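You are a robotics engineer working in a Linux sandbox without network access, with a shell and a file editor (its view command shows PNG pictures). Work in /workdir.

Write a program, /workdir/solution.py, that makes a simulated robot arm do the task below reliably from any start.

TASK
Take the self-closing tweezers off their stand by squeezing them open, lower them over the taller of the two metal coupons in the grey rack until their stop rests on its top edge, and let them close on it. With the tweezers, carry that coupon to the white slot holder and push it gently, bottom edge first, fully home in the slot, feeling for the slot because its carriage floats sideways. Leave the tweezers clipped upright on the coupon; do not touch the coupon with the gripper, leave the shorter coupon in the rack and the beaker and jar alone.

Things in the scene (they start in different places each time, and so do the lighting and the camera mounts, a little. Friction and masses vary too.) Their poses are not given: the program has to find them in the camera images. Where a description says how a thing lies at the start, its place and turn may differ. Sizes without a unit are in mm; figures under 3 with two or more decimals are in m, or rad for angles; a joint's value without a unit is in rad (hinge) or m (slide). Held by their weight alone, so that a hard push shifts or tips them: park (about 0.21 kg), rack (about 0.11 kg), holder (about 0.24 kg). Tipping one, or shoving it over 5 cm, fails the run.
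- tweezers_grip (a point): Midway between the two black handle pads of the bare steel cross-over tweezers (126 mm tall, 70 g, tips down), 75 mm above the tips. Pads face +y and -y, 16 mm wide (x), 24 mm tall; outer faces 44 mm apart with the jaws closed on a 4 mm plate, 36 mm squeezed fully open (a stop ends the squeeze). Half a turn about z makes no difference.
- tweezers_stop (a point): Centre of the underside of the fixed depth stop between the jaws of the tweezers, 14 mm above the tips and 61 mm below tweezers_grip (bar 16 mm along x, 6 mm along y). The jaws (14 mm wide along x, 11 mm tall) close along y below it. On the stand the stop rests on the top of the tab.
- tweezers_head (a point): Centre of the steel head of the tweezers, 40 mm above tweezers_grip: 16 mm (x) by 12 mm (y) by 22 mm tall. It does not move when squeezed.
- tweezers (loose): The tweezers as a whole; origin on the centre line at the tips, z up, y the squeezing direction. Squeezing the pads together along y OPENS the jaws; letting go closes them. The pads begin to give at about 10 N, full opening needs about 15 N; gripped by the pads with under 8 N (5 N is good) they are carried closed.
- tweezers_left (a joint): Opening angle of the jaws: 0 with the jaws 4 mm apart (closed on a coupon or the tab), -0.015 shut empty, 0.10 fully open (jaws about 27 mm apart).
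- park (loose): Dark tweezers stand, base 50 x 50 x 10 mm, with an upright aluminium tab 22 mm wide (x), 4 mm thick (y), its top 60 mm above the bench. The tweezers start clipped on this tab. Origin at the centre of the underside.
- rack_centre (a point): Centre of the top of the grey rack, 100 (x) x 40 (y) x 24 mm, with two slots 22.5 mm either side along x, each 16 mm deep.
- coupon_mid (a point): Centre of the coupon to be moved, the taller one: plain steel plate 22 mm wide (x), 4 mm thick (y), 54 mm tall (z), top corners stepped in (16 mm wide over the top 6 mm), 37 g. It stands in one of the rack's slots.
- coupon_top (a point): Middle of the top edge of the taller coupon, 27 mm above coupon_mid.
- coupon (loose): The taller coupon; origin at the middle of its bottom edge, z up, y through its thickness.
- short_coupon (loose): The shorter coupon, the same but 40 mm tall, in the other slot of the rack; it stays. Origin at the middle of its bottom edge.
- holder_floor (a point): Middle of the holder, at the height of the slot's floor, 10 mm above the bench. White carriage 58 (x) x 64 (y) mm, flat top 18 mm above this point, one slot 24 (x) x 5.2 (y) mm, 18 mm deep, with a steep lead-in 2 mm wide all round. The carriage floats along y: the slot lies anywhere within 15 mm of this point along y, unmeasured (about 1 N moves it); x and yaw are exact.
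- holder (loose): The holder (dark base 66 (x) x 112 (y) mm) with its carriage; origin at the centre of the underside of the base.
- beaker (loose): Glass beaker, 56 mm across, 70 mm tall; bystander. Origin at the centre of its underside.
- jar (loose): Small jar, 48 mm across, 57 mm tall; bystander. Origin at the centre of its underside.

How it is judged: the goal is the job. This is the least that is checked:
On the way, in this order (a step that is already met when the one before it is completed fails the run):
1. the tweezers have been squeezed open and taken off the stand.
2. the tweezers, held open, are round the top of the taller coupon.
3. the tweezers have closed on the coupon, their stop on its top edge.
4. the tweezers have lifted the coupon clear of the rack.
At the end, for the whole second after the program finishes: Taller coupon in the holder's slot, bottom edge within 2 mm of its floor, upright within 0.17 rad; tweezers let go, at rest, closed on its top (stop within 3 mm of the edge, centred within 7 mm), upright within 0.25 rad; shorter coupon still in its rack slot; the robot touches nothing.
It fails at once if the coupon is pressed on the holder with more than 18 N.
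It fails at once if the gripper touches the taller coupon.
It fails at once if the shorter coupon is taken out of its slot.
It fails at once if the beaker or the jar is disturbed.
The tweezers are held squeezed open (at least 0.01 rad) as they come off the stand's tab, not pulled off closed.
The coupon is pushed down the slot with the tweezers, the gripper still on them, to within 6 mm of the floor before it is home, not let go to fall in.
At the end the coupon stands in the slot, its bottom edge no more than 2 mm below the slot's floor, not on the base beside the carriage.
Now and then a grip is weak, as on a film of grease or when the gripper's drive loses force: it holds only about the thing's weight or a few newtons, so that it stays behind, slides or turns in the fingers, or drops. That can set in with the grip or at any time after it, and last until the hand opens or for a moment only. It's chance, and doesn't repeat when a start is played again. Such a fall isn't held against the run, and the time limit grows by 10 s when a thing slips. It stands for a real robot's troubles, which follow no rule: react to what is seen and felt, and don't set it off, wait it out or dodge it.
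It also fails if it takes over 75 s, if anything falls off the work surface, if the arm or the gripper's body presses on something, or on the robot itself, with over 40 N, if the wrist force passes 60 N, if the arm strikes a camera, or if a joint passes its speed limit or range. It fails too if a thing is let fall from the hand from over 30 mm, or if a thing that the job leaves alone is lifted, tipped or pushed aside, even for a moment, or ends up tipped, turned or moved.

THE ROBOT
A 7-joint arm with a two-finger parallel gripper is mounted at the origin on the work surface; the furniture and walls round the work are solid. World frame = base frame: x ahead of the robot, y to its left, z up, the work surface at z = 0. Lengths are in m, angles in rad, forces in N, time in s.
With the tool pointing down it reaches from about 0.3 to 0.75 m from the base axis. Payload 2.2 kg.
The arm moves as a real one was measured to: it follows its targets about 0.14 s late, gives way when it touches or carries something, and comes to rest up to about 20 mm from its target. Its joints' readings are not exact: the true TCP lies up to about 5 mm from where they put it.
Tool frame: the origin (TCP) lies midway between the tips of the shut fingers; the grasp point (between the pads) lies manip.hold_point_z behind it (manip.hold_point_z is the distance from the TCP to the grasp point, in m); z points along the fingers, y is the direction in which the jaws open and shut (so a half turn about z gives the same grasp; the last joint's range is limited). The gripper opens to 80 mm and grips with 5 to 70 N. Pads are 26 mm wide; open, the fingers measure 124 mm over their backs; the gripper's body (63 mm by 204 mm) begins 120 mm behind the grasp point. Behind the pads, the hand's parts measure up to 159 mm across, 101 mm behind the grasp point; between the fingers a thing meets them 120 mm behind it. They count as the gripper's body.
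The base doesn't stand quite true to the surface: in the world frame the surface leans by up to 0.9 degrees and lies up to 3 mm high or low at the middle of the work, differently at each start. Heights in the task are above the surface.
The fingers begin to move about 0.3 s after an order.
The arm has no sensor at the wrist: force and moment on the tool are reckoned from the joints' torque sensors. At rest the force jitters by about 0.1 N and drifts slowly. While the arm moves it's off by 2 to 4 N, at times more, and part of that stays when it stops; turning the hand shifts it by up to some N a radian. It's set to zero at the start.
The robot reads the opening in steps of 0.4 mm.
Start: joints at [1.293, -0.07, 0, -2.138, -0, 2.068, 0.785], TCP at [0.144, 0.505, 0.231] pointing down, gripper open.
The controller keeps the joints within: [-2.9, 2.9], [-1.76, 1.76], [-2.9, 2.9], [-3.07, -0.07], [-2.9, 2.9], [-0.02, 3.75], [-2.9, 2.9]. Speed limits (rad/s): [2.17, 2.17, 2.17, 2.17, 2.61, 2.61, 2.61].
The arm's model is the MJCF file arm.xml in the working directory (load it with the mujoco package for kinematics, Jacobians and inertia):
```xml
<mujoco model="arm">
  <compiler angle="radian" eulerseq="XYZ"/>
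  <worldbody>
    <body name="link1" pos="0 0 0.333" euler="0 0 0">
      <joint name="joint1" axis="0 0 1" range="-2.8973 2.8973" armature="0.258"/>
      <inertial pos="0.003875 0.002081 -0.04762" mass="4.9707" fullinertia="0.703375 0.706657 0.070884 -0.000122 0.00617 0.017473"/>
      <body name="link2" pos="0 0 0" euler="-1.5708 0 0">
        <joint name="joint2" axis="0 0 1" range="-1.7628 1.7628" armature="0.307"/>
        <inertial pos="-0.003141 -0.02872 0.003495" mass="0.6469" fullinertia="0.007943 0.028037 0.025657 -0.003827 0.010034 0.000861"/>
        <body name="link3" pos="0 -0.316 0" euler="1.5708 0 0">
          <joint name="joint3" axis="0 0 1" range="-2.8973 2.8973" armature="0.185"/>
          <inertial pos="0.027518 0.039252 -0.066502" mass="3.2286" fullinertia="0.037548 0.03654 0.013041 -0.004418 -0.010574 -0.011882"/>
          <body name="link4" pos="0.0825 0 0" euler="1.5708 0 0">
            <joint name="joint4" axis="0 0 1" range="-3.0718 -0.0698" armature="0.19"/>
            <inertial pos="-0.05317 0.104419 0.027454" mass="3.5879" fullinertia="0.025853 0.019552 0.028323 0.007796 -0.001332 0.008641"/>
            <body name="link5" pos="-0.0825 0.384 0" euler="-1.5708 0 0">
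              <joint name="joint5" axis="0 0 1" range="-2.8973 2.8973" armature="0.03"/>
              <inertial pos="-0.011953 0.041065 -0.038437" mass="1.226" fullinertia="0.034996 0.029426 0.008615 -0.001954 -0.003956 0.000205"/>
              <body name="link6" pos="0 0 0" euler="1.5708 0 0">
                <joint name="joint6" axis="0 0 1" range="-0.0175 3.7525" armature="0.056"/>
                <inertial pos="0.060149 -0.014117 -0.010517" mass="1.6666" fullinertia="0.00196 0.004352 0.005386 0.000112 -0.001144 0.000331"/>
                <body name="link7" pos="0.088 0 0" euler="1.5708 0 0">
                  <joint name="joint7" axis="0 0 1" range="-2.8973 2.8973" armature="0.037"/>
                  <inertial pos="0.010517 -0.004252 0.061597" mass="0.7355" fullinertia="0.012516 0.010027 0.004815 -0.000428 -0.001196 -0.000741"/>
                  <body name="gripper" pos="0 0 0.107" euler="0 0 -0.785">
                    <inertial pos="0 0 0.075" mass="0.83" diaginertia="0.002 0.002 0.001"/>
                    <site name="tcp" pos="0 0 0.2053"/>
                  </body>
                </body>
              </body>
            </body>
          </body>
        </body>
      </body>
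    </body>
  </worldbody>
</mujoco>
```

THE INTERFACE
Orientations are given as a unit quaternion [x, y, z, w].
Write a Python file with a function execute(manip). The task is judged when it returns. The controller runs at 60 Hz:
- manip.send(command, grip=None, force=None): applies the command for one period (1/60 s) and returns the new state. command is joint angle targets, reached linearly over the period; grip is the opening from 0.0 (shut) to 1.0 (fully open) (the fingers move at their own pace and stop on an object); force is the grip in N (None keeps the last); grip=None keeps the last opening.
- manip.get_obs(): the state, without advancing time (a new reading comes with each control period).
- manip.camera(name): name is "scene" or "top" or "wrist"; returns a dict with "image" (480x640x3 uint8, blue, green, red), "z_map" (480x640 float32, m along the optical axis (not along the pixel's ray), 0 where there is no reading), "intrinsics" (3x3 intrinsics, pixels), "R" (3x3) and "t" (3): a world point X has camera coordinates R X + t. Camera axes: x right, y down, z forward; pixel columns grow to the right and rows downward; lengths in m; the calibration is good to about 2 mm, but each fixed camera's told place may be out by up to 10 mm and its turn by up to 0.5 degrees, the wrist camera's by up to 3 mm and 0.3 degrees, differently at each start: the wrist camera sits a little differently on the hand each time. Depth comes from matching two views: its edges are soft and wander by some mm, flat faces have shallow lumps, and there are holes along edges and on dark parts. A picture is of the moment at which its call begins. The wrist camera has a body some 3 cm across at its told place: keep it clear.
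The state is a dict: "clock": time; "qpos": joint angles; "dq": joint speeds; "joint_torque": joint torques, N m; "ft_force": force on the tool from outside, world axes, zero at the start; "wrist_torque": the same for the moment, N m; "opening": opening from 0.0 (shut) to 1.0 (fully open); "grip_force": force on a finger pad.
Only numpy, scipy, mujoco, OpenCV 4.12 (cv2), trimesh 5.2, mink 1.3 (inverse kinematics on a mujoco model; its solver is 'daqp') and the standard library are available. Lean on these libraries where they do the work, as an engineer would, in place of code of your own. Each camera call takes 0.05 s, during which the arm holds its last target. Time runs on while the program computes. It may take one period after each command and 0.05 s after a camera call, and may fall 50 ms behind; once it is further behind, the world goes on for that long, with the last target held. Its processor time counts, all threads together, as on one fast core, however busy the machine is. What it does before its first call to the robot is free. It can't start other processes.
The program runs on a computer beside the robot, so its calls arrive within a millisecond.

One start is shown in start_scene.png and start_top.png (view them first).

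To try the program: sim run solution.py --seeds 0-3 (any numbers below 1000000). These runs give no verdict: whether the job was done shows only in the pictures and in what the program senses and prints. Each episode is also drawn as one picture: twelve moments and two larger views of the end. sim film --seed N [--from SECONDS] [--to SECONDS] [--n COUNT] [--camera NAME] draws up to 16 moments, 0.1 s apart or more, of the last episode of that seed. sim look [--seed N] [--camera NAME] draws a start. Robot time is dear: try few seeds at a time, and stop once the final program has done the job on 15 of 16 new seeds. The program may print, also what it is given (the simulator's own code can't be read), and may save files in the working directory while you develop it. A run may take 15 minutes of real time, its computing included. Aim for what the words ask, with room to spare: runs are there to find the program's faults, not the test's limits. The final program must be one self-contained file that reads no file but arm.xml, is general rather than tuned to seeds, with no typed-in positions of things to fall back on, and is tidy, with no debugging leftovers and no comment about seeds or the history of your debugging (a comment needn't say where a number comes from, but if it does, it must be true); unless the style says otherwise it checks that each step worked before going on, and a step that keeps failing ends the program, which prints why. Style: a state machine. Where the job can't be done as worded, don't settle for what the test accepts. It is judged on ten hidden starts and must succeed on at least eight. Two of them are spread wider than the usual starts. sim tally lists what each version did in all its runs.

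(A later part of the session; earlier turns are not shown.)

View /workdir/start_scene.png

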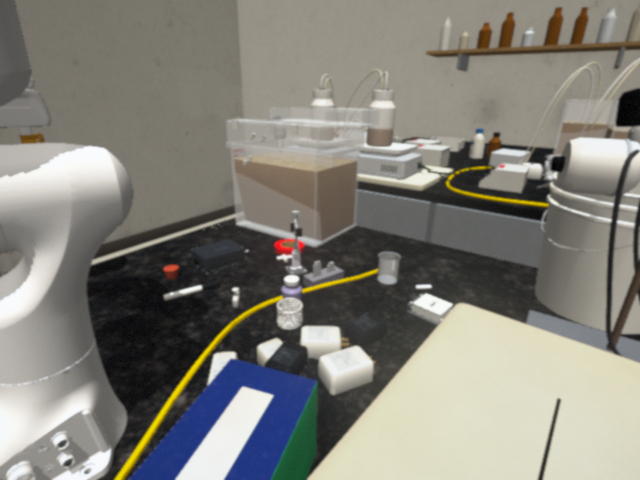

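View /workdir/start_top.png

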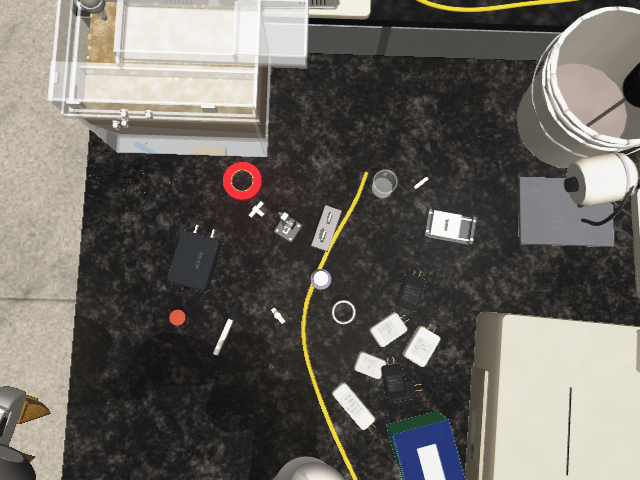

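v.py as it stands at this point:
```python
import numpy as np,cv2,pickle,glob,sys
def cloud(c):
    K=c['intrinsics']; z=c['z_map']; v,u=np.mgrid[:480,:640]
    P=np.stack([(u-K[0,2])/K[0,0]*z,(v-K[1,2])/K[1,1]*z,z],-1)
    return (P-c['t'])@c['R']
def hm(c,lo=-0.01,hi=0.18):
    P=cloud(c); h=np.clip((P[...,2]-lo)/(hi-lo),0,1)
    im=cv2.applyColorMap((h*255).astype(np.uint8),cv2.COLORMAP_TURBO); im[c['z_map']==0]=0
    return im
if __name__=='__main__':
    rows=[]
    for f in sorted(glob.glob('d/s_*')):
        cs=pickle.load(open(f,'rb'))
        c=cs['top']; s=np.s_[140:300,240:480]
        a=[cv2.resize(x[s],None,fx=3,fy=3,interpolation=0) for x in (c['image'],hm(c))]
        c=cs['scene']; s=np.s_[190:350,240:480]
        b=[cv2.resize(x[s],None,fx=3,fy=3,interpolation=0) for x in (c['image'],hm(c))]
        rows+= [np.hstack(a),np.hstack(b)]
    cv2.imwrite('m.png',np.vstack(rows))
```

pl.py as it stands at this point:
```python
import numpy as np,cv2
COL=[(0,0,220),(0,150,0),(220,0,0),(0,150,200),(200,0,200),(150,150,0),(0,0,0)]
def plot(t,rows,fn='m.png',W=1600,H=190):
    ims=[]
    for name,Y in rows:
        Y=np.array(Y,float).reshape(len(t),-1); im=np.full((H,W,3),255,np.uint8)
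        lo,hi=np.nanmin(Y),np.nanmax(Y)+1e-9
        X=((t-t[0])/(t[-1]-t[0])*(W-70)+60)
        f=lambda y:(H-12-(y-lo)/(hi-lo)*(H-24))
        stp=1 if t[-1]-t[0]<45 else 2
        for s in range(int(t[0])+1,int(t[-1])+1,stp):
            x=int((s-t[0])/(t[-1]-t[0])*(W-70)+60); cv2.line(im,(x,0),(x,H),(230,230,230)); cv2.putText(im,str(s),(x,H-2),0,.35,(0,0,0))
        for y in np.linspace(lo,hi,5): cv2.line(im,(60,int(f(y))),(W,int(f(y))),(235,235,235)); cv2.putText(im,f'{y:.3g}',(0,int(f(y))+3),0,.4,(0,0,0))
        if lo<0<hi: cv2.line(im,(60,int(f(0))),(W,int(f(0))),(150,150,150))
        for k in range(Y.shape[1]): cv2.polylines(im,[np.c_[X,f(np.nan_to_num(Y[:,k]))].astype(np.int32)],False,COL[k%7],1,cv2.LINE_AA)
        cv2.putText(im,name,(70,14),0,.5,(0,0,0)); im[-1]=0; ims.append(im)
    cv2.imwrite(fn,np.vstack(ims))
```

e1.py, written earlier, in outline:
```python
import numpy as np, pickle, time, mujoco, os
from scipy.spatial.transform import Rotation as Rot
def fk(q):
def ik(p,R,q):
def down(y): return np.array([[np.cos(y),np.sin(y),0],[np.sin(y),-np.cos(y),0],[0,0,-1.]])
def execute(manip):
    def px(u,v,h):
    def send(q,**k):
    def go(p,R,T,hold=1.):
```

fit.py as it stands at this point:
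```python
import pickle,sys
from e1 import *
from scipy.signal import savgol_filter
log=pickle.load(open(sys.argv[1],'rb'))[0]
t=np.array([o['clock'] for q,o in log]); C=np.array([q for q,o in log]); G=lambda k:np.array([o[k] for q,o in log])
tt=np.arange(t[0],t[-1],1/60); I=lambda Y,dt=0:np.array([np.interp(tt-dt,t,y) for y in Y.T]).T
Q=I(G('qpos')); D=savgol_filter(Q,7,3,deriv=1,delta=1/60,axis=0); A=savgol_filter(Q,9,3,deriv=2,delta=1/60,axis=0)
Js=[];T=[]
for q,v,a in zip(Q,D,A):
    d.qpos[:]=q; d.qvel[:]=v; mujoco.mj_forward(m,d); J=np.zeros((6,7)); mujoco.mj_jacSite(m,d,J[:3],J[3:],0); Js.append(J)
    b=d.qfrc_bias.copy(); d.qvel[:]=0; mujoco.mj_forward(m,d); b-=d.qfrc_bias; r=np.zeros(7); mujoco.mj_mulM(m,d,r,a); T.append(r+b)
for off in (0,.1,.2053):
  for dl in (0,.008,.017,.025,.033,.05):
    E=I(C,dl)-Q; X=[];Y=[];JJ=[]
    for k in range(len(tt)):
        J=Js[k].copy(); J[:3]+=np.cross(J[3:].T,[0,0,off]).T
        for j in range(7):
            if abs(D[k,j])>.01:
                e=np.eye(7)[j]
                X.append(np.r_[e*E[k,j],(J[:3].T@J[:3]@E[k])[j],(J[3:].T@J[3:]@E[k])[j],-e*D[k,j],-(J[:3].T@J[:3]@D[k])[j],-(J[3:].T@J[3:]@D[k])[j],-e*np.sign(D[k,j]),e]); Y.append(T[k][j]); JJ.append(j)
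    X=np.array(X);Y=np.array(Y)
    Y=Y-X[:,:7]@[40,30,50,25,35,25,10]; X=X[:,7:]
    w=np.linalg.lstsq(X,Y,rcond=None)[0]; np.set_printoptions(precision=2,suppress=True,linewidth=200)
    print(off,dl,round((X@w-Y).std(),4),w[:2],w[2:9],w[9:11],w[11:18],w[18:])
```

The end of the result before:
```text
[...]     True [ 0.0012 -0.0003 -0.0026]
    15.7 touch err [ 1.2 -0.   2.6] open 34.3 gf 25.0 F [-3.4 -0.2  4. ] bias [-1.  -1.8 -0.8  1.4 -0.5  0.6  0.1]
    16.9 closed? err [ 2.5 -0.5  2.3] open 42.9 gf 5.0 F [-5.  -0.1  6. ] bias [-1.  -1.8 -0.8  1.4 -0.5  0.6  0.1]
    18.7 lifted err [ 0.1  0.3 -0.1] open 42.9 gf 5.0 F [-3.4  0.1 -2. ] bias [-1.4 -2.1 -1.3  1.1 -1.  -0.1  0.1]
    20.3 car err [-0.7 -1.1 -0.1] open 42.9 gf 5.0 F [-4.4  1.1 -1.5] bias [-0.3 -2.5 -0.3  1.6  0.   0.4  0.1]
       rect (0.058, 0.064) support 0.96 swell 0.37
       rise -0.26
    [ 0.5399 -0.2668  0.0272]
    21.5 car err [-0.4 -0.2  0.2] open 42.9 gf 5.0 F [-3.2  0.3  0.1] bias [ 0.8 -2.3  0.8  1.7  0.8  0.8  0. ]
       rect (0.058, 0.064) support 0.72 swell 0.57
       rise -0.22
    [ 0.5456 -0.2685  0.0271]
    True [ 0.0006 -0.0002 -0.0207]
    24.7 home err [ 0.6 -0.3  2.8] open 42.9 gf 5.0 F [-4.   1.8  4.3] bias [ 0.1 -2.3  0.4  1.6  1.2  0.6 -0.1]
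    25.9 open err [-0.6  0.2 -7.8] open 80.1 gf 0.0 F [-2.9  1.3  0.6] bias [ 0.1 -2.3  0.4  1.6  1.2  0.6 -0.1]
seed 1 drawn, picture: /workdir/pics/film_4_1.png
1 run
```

```bash
cd /workdir; cat > show.py <<'E'
from v import *; from pl import *; from e1 import fk
tag=sys.argv[1]; log,shots=pickle.load(open(f'd/r{tag}.pkl','rb'))
sh=[(o,c) for o,c in shots if c['name']=='wrist']
sel=[int(x) for x in sys.argv[2].split(',')] if len(sys.argv)>2 else range(1,len(sh))
ims=[]
for i in sel:
    o,c=sh[i]; z=c['z_map']; D=cv2.applyColorMap((np.clip((z-.1)/.25,0,1)*255).astype(np.uint8),cv2.COLORMAP_TURBO); D[z==0]=0
    im=np.hstack([cv2.resize(x[170:480,190:350],None,fx=2,fy=2,interpolation=cv2.INTER_CUBIC) for x in (c['image'],D)]); cv2.putText(im,f"{i} t={o['clock']:.1f}",(5,20),0,.7,(0,255,0),2); ims.append(im)
while len(ims)%3: ims.append(ims[0]*0)
cv2.imwrite('m.png',np.vstack([np.hstack(ims[i:i+3]) for i in range(0,len(ims),3)]))
t=np.array([o['clock'] for q,o in log]); G=lambda k:np.array([o[k] for q,o in log]); P=np.array([fk(q)[0] for q in G('qpos')])
k=(t>float(sys.argv[3]))&(t<float(sys.argv[4])) if len(sys.argv)>3 else t>0
plot(t[k],[('z',P[k,2]),('F',G('ft_force')[k]),('T',G('wrist_torque')[k]),('open',np.clip(G('opening')[k]*80,0,50)),('gf',G('grip_force')[k]),('dq',np.clip(G('dq')[k],-.1,.1))],'m2.png')
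E
python show.py 47738 4,5,6,7,9,10,11,13,14
```

View /workdir/pics/film_4_1.png

View /workdir/m.png

View /workdir/m2.png

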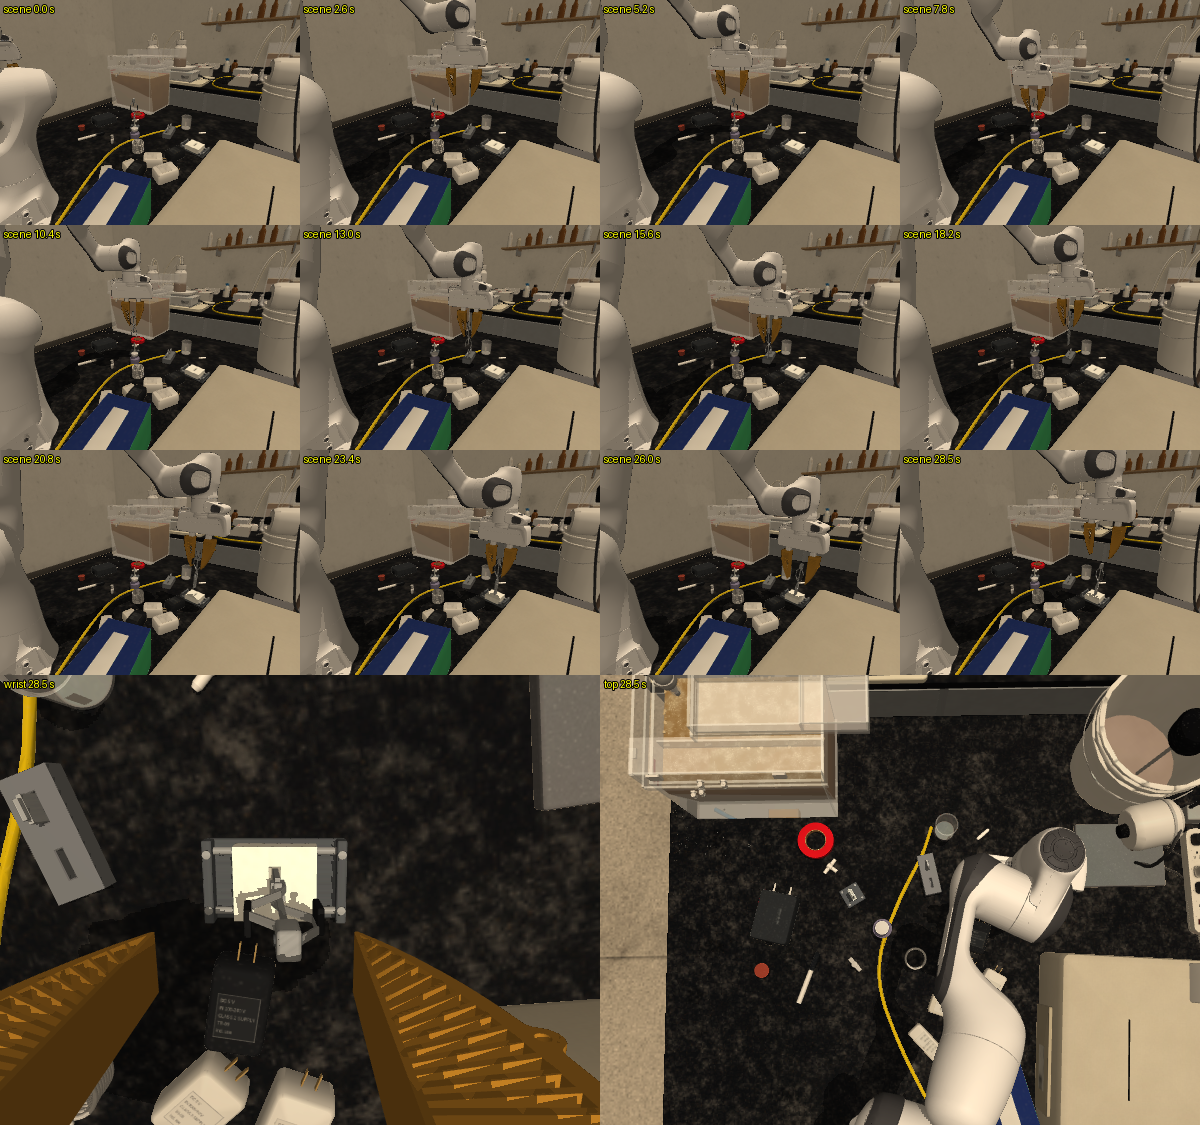

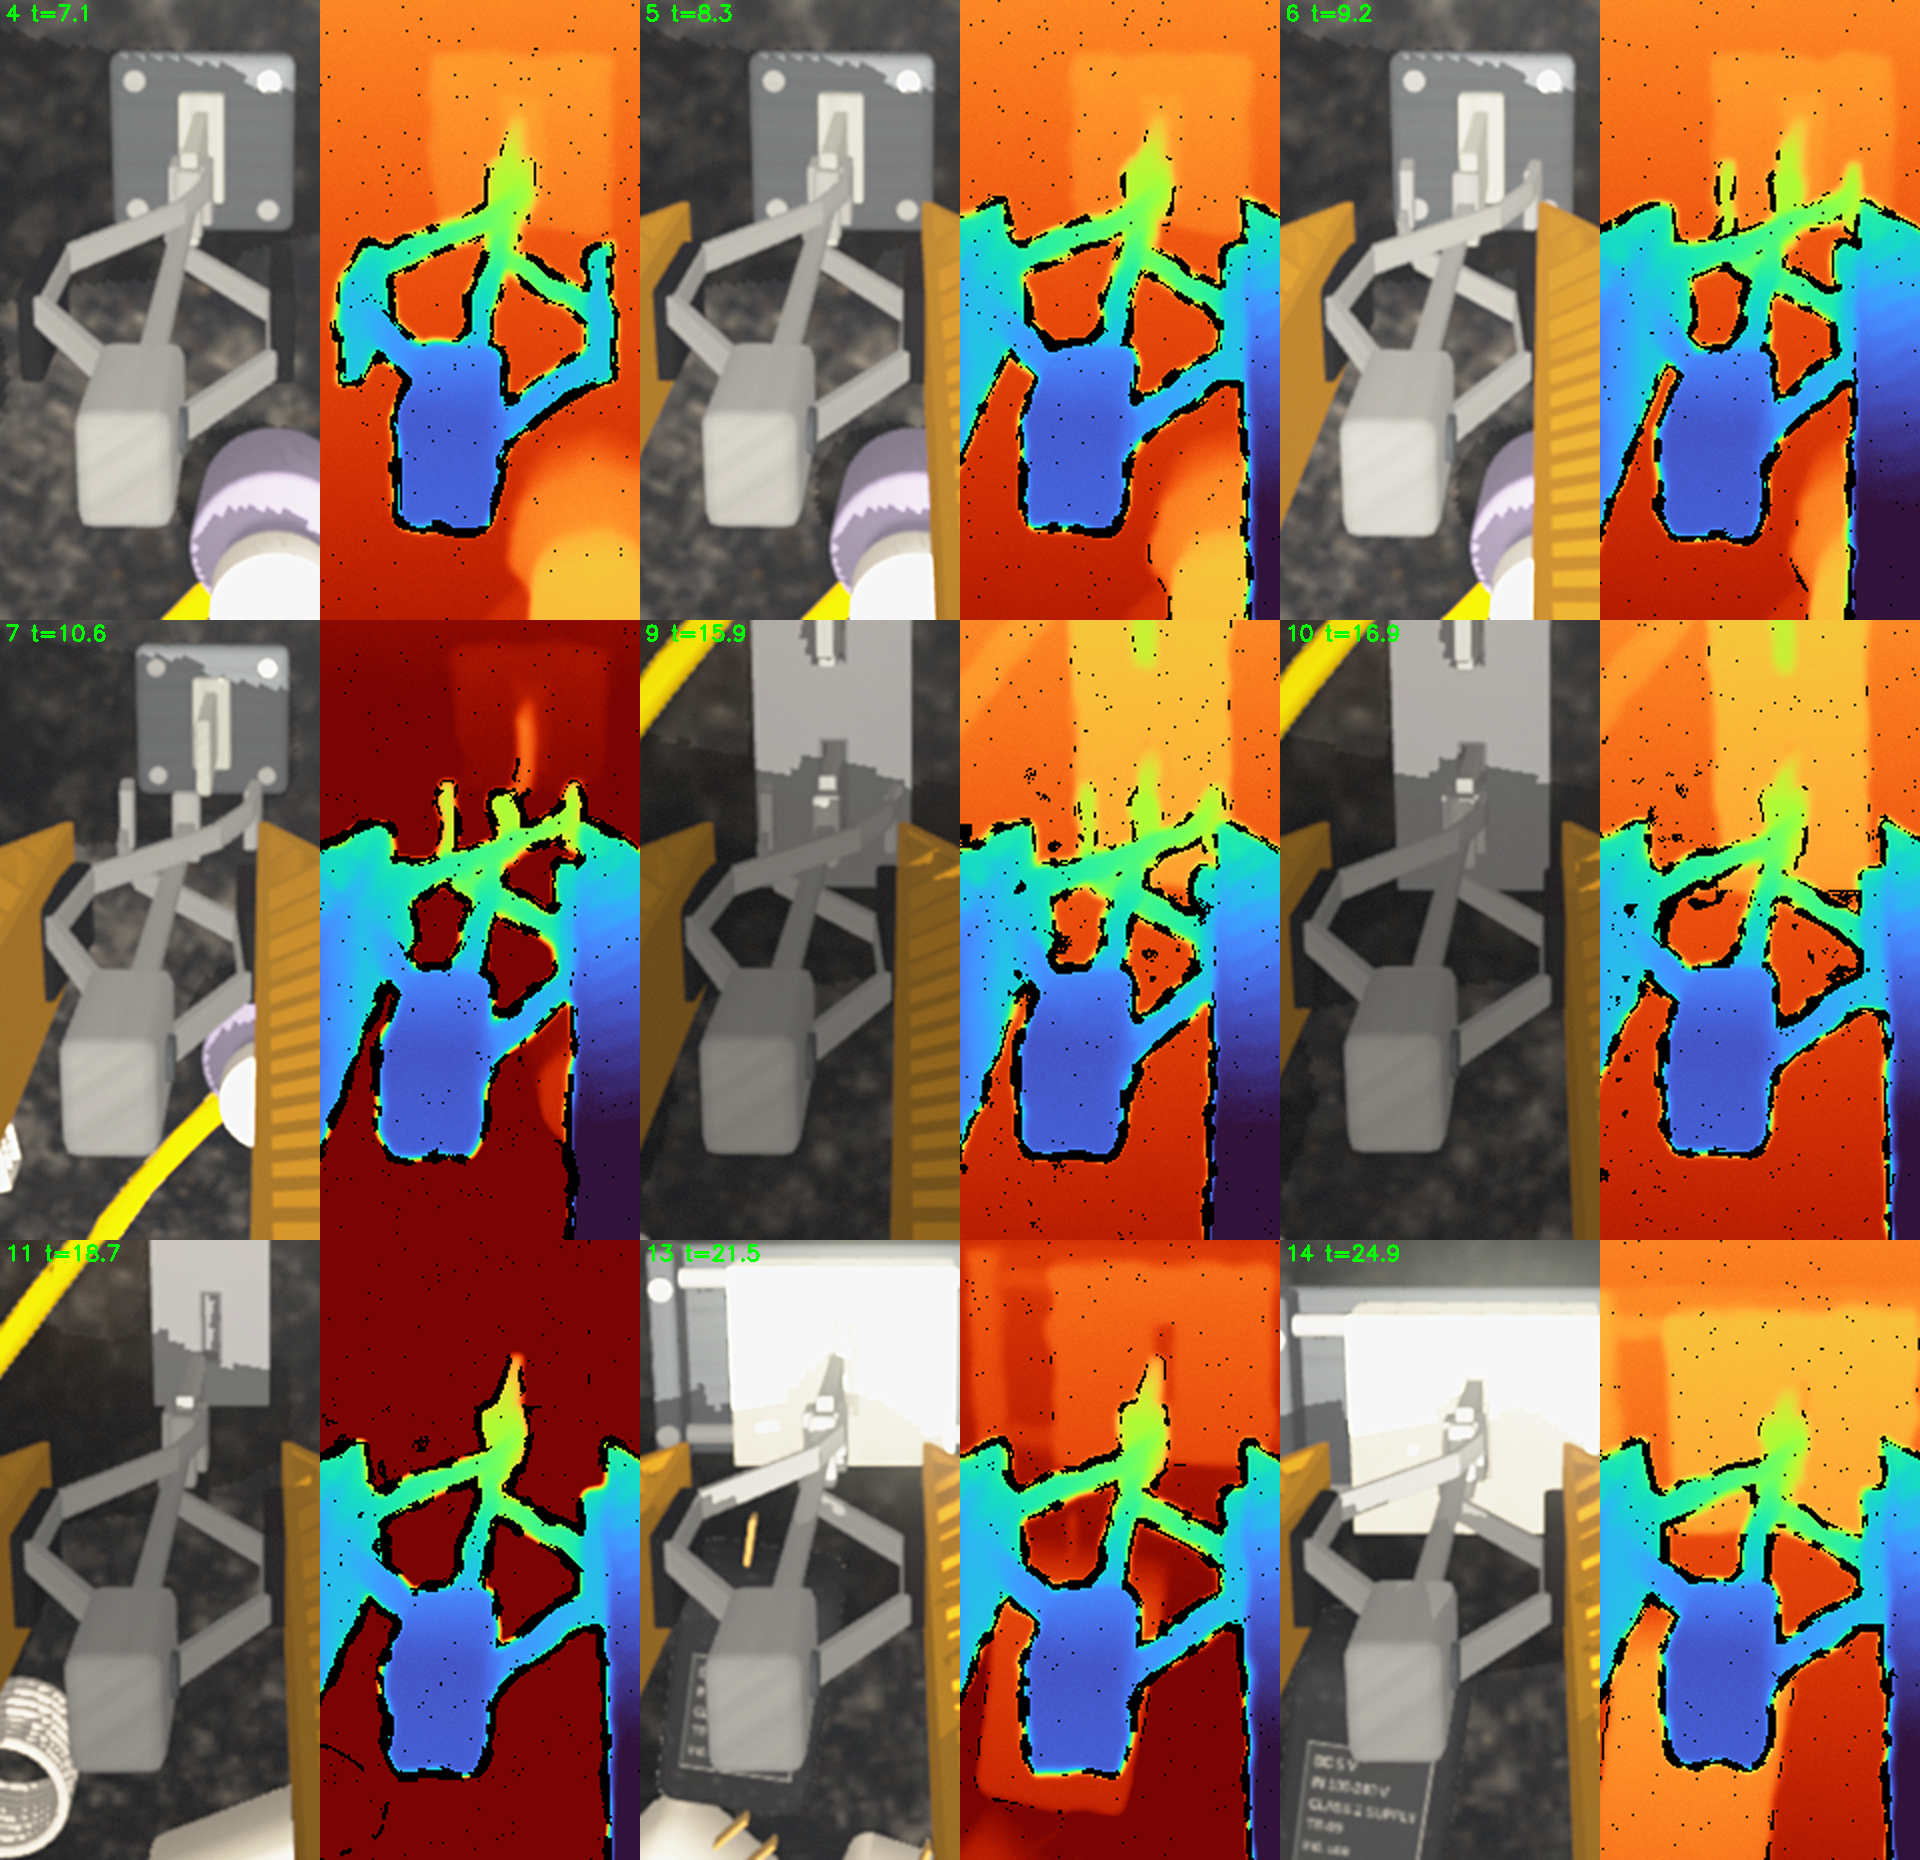

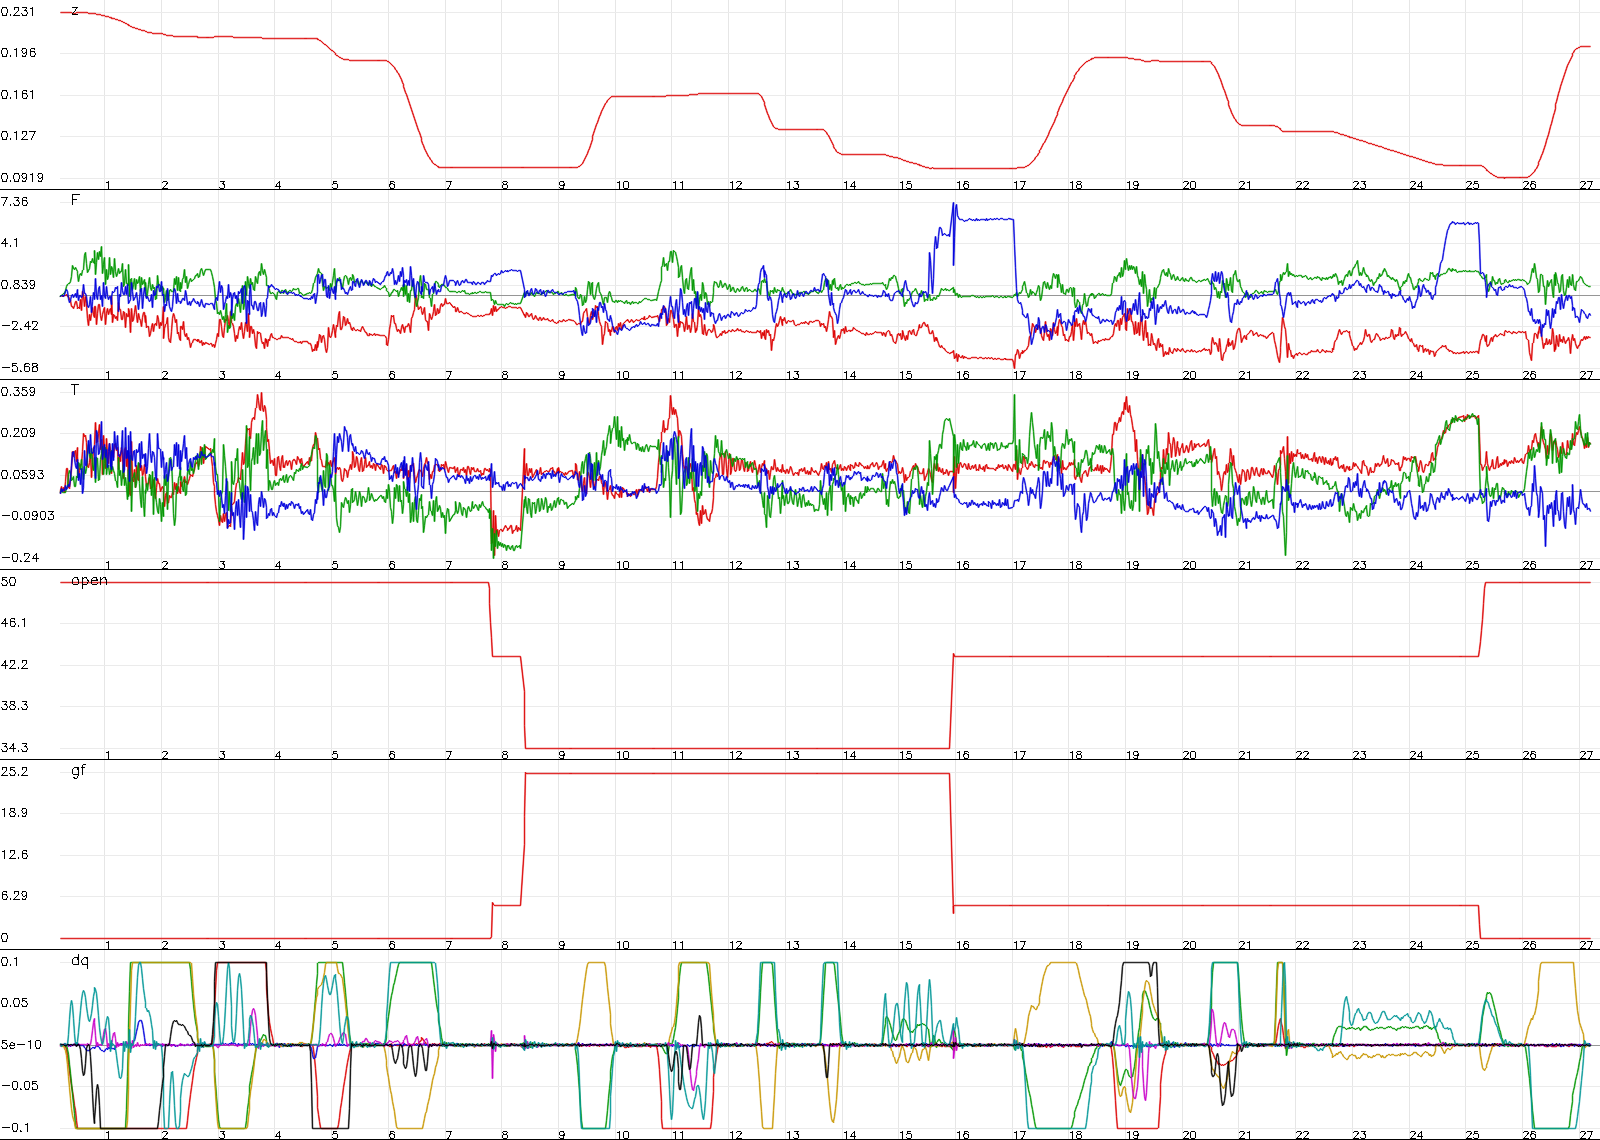

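```bash
cd /workdir; sed -i 's/for off in (0,.1,.2053)/for off in (.2053,)/' fit.py; python fit.py d/r47738.pkl; cat > slab.py <<'E'
from dev import *; import pickle,sys; from e1 import fk
log,shots=pickle.load(open(f'd/r{sys.argv[1]}.pkl','rb')); sh=[(o,c) for o,c in shots if c['name']=='wrist']
s=find_camera_shift(Picture(sh[0][1]),Pose(*fk(sh[0][0]['qpos'])),.0801); ims=[]
for i in map(int,sys.argv[2].split(',')):
    o,c=sh[i]; L=Pose(*fk(o['qpos'])).local(Picture(c,s).without_fingers().points())*1000
    im=np.full((1000,300,3),255,np.uint8)
    for x in range(-30,31,10): cv2.line(im,(150+5*x,0),(150+5*x,1000),(200,200,200) if x else (100,100,100))
    for z in range(-80,120,10): cv2.line(im,(0,400+5*z),(300,400+5*z),(200,200,200)); cv2.putText(im,str(z),(0,400+5*z),0,.4,(0,0,0))
    for w,col in ((6,(255,190,150)),(1.5,(0,0,200))):
        for x,y,z in L[(np.abs(L[:,1])<w)&(np.abs(L[:,0])<30)]: cv2.circle(im,(int(150+5*x),int(400+5*z)),1,col,-1)
    cv2.putText(im,str(i),(250,20),0,.7,(0,0,0)); ims.append(im)
cv2.imwrite('m.png',np.hstack(ims))
E
python slab.py 47738 4,7,10,11,12,14
python - <<'E'
import pickle,cv2,numpy as np
log,shots=pickle.load(open('/workdir/d/r47738.pkl','rb')); sh=[c for o,c in shots if c['name']=='wrist']
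cv2.imwrite('/workdir/m2.png',np.hstack([cv2.resize(sh[i]['image'][130:340,160:420],None,fx=3,fy=3,interpolation=2) for i in (12,13)]))
E
```

View /workdir/m.png

View /workdir/m2.png

```text
0.2053 0 0.2568 [293.27   9.23] [ 6.2   6.35 -1.92  6.06  2.36  2.79  1.17] [29.05  1.49] [0.92 1.18 0.56 0.72 1.04 0.46 0.33] [-0.11  1.41 -0.02 -0.69  0.   -0.04 -0.04]
0.2053 0.008 0.2376 [318.96  10.78] [5.69 6.27 0.4  5.82 2.62 2.62 1.1 ] [30.86  1.62] [0.9  1.21 0.69 0.74 1.05 0.47 0.35] [-0.1   1.49 -0.11 -0.74 -0.02 -0.06 -0.05]
0.2053 0.017 0.2334 [348.61  12.08] [5.08 6.18 2.93 5.55 2.96 2.44 1.02] [32.74  1.68] [0.87 1.25 0.85 0.77 1.05 0.48 0.36] [-0.1   1.58 -0.23 -0.8  -0.04 -0.07 -0.05]
0.2053 0.025 0.2438 [376.99  13.06] [4.51 6.1  4.7  5.31 2.9  2.28 0.95] [34.35  1.69] [0.84 1.28 1.   0.8  1.05 0.48 0.37] [-0.1   1.67 -0.37 -0.85 -0.06 -0.09 -0.06]
0.2053 0.033 0.277 [404.03  13.29] [3.92 6.01 6.34 5.07 2.82 2.14 0.88] [35.6  1.6] [0.8  1.31 1.16 0.82 1.03 0.48 0.38] [-0.1   1.74 -0.52 -0.9  -0.07 -0.1  -0.07]
0.2053 0.05 0.387 [455.86  12.95] [2.66 5.8  9.39 4.57 1.93 1.84 0.74] [36.68  1.29] [0.69 1.33 1.46 0.85 1.   0.45 0.37] [-0.1   1.87 -0.93 -0.97 -0.1  -0.11 -0.08]
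```

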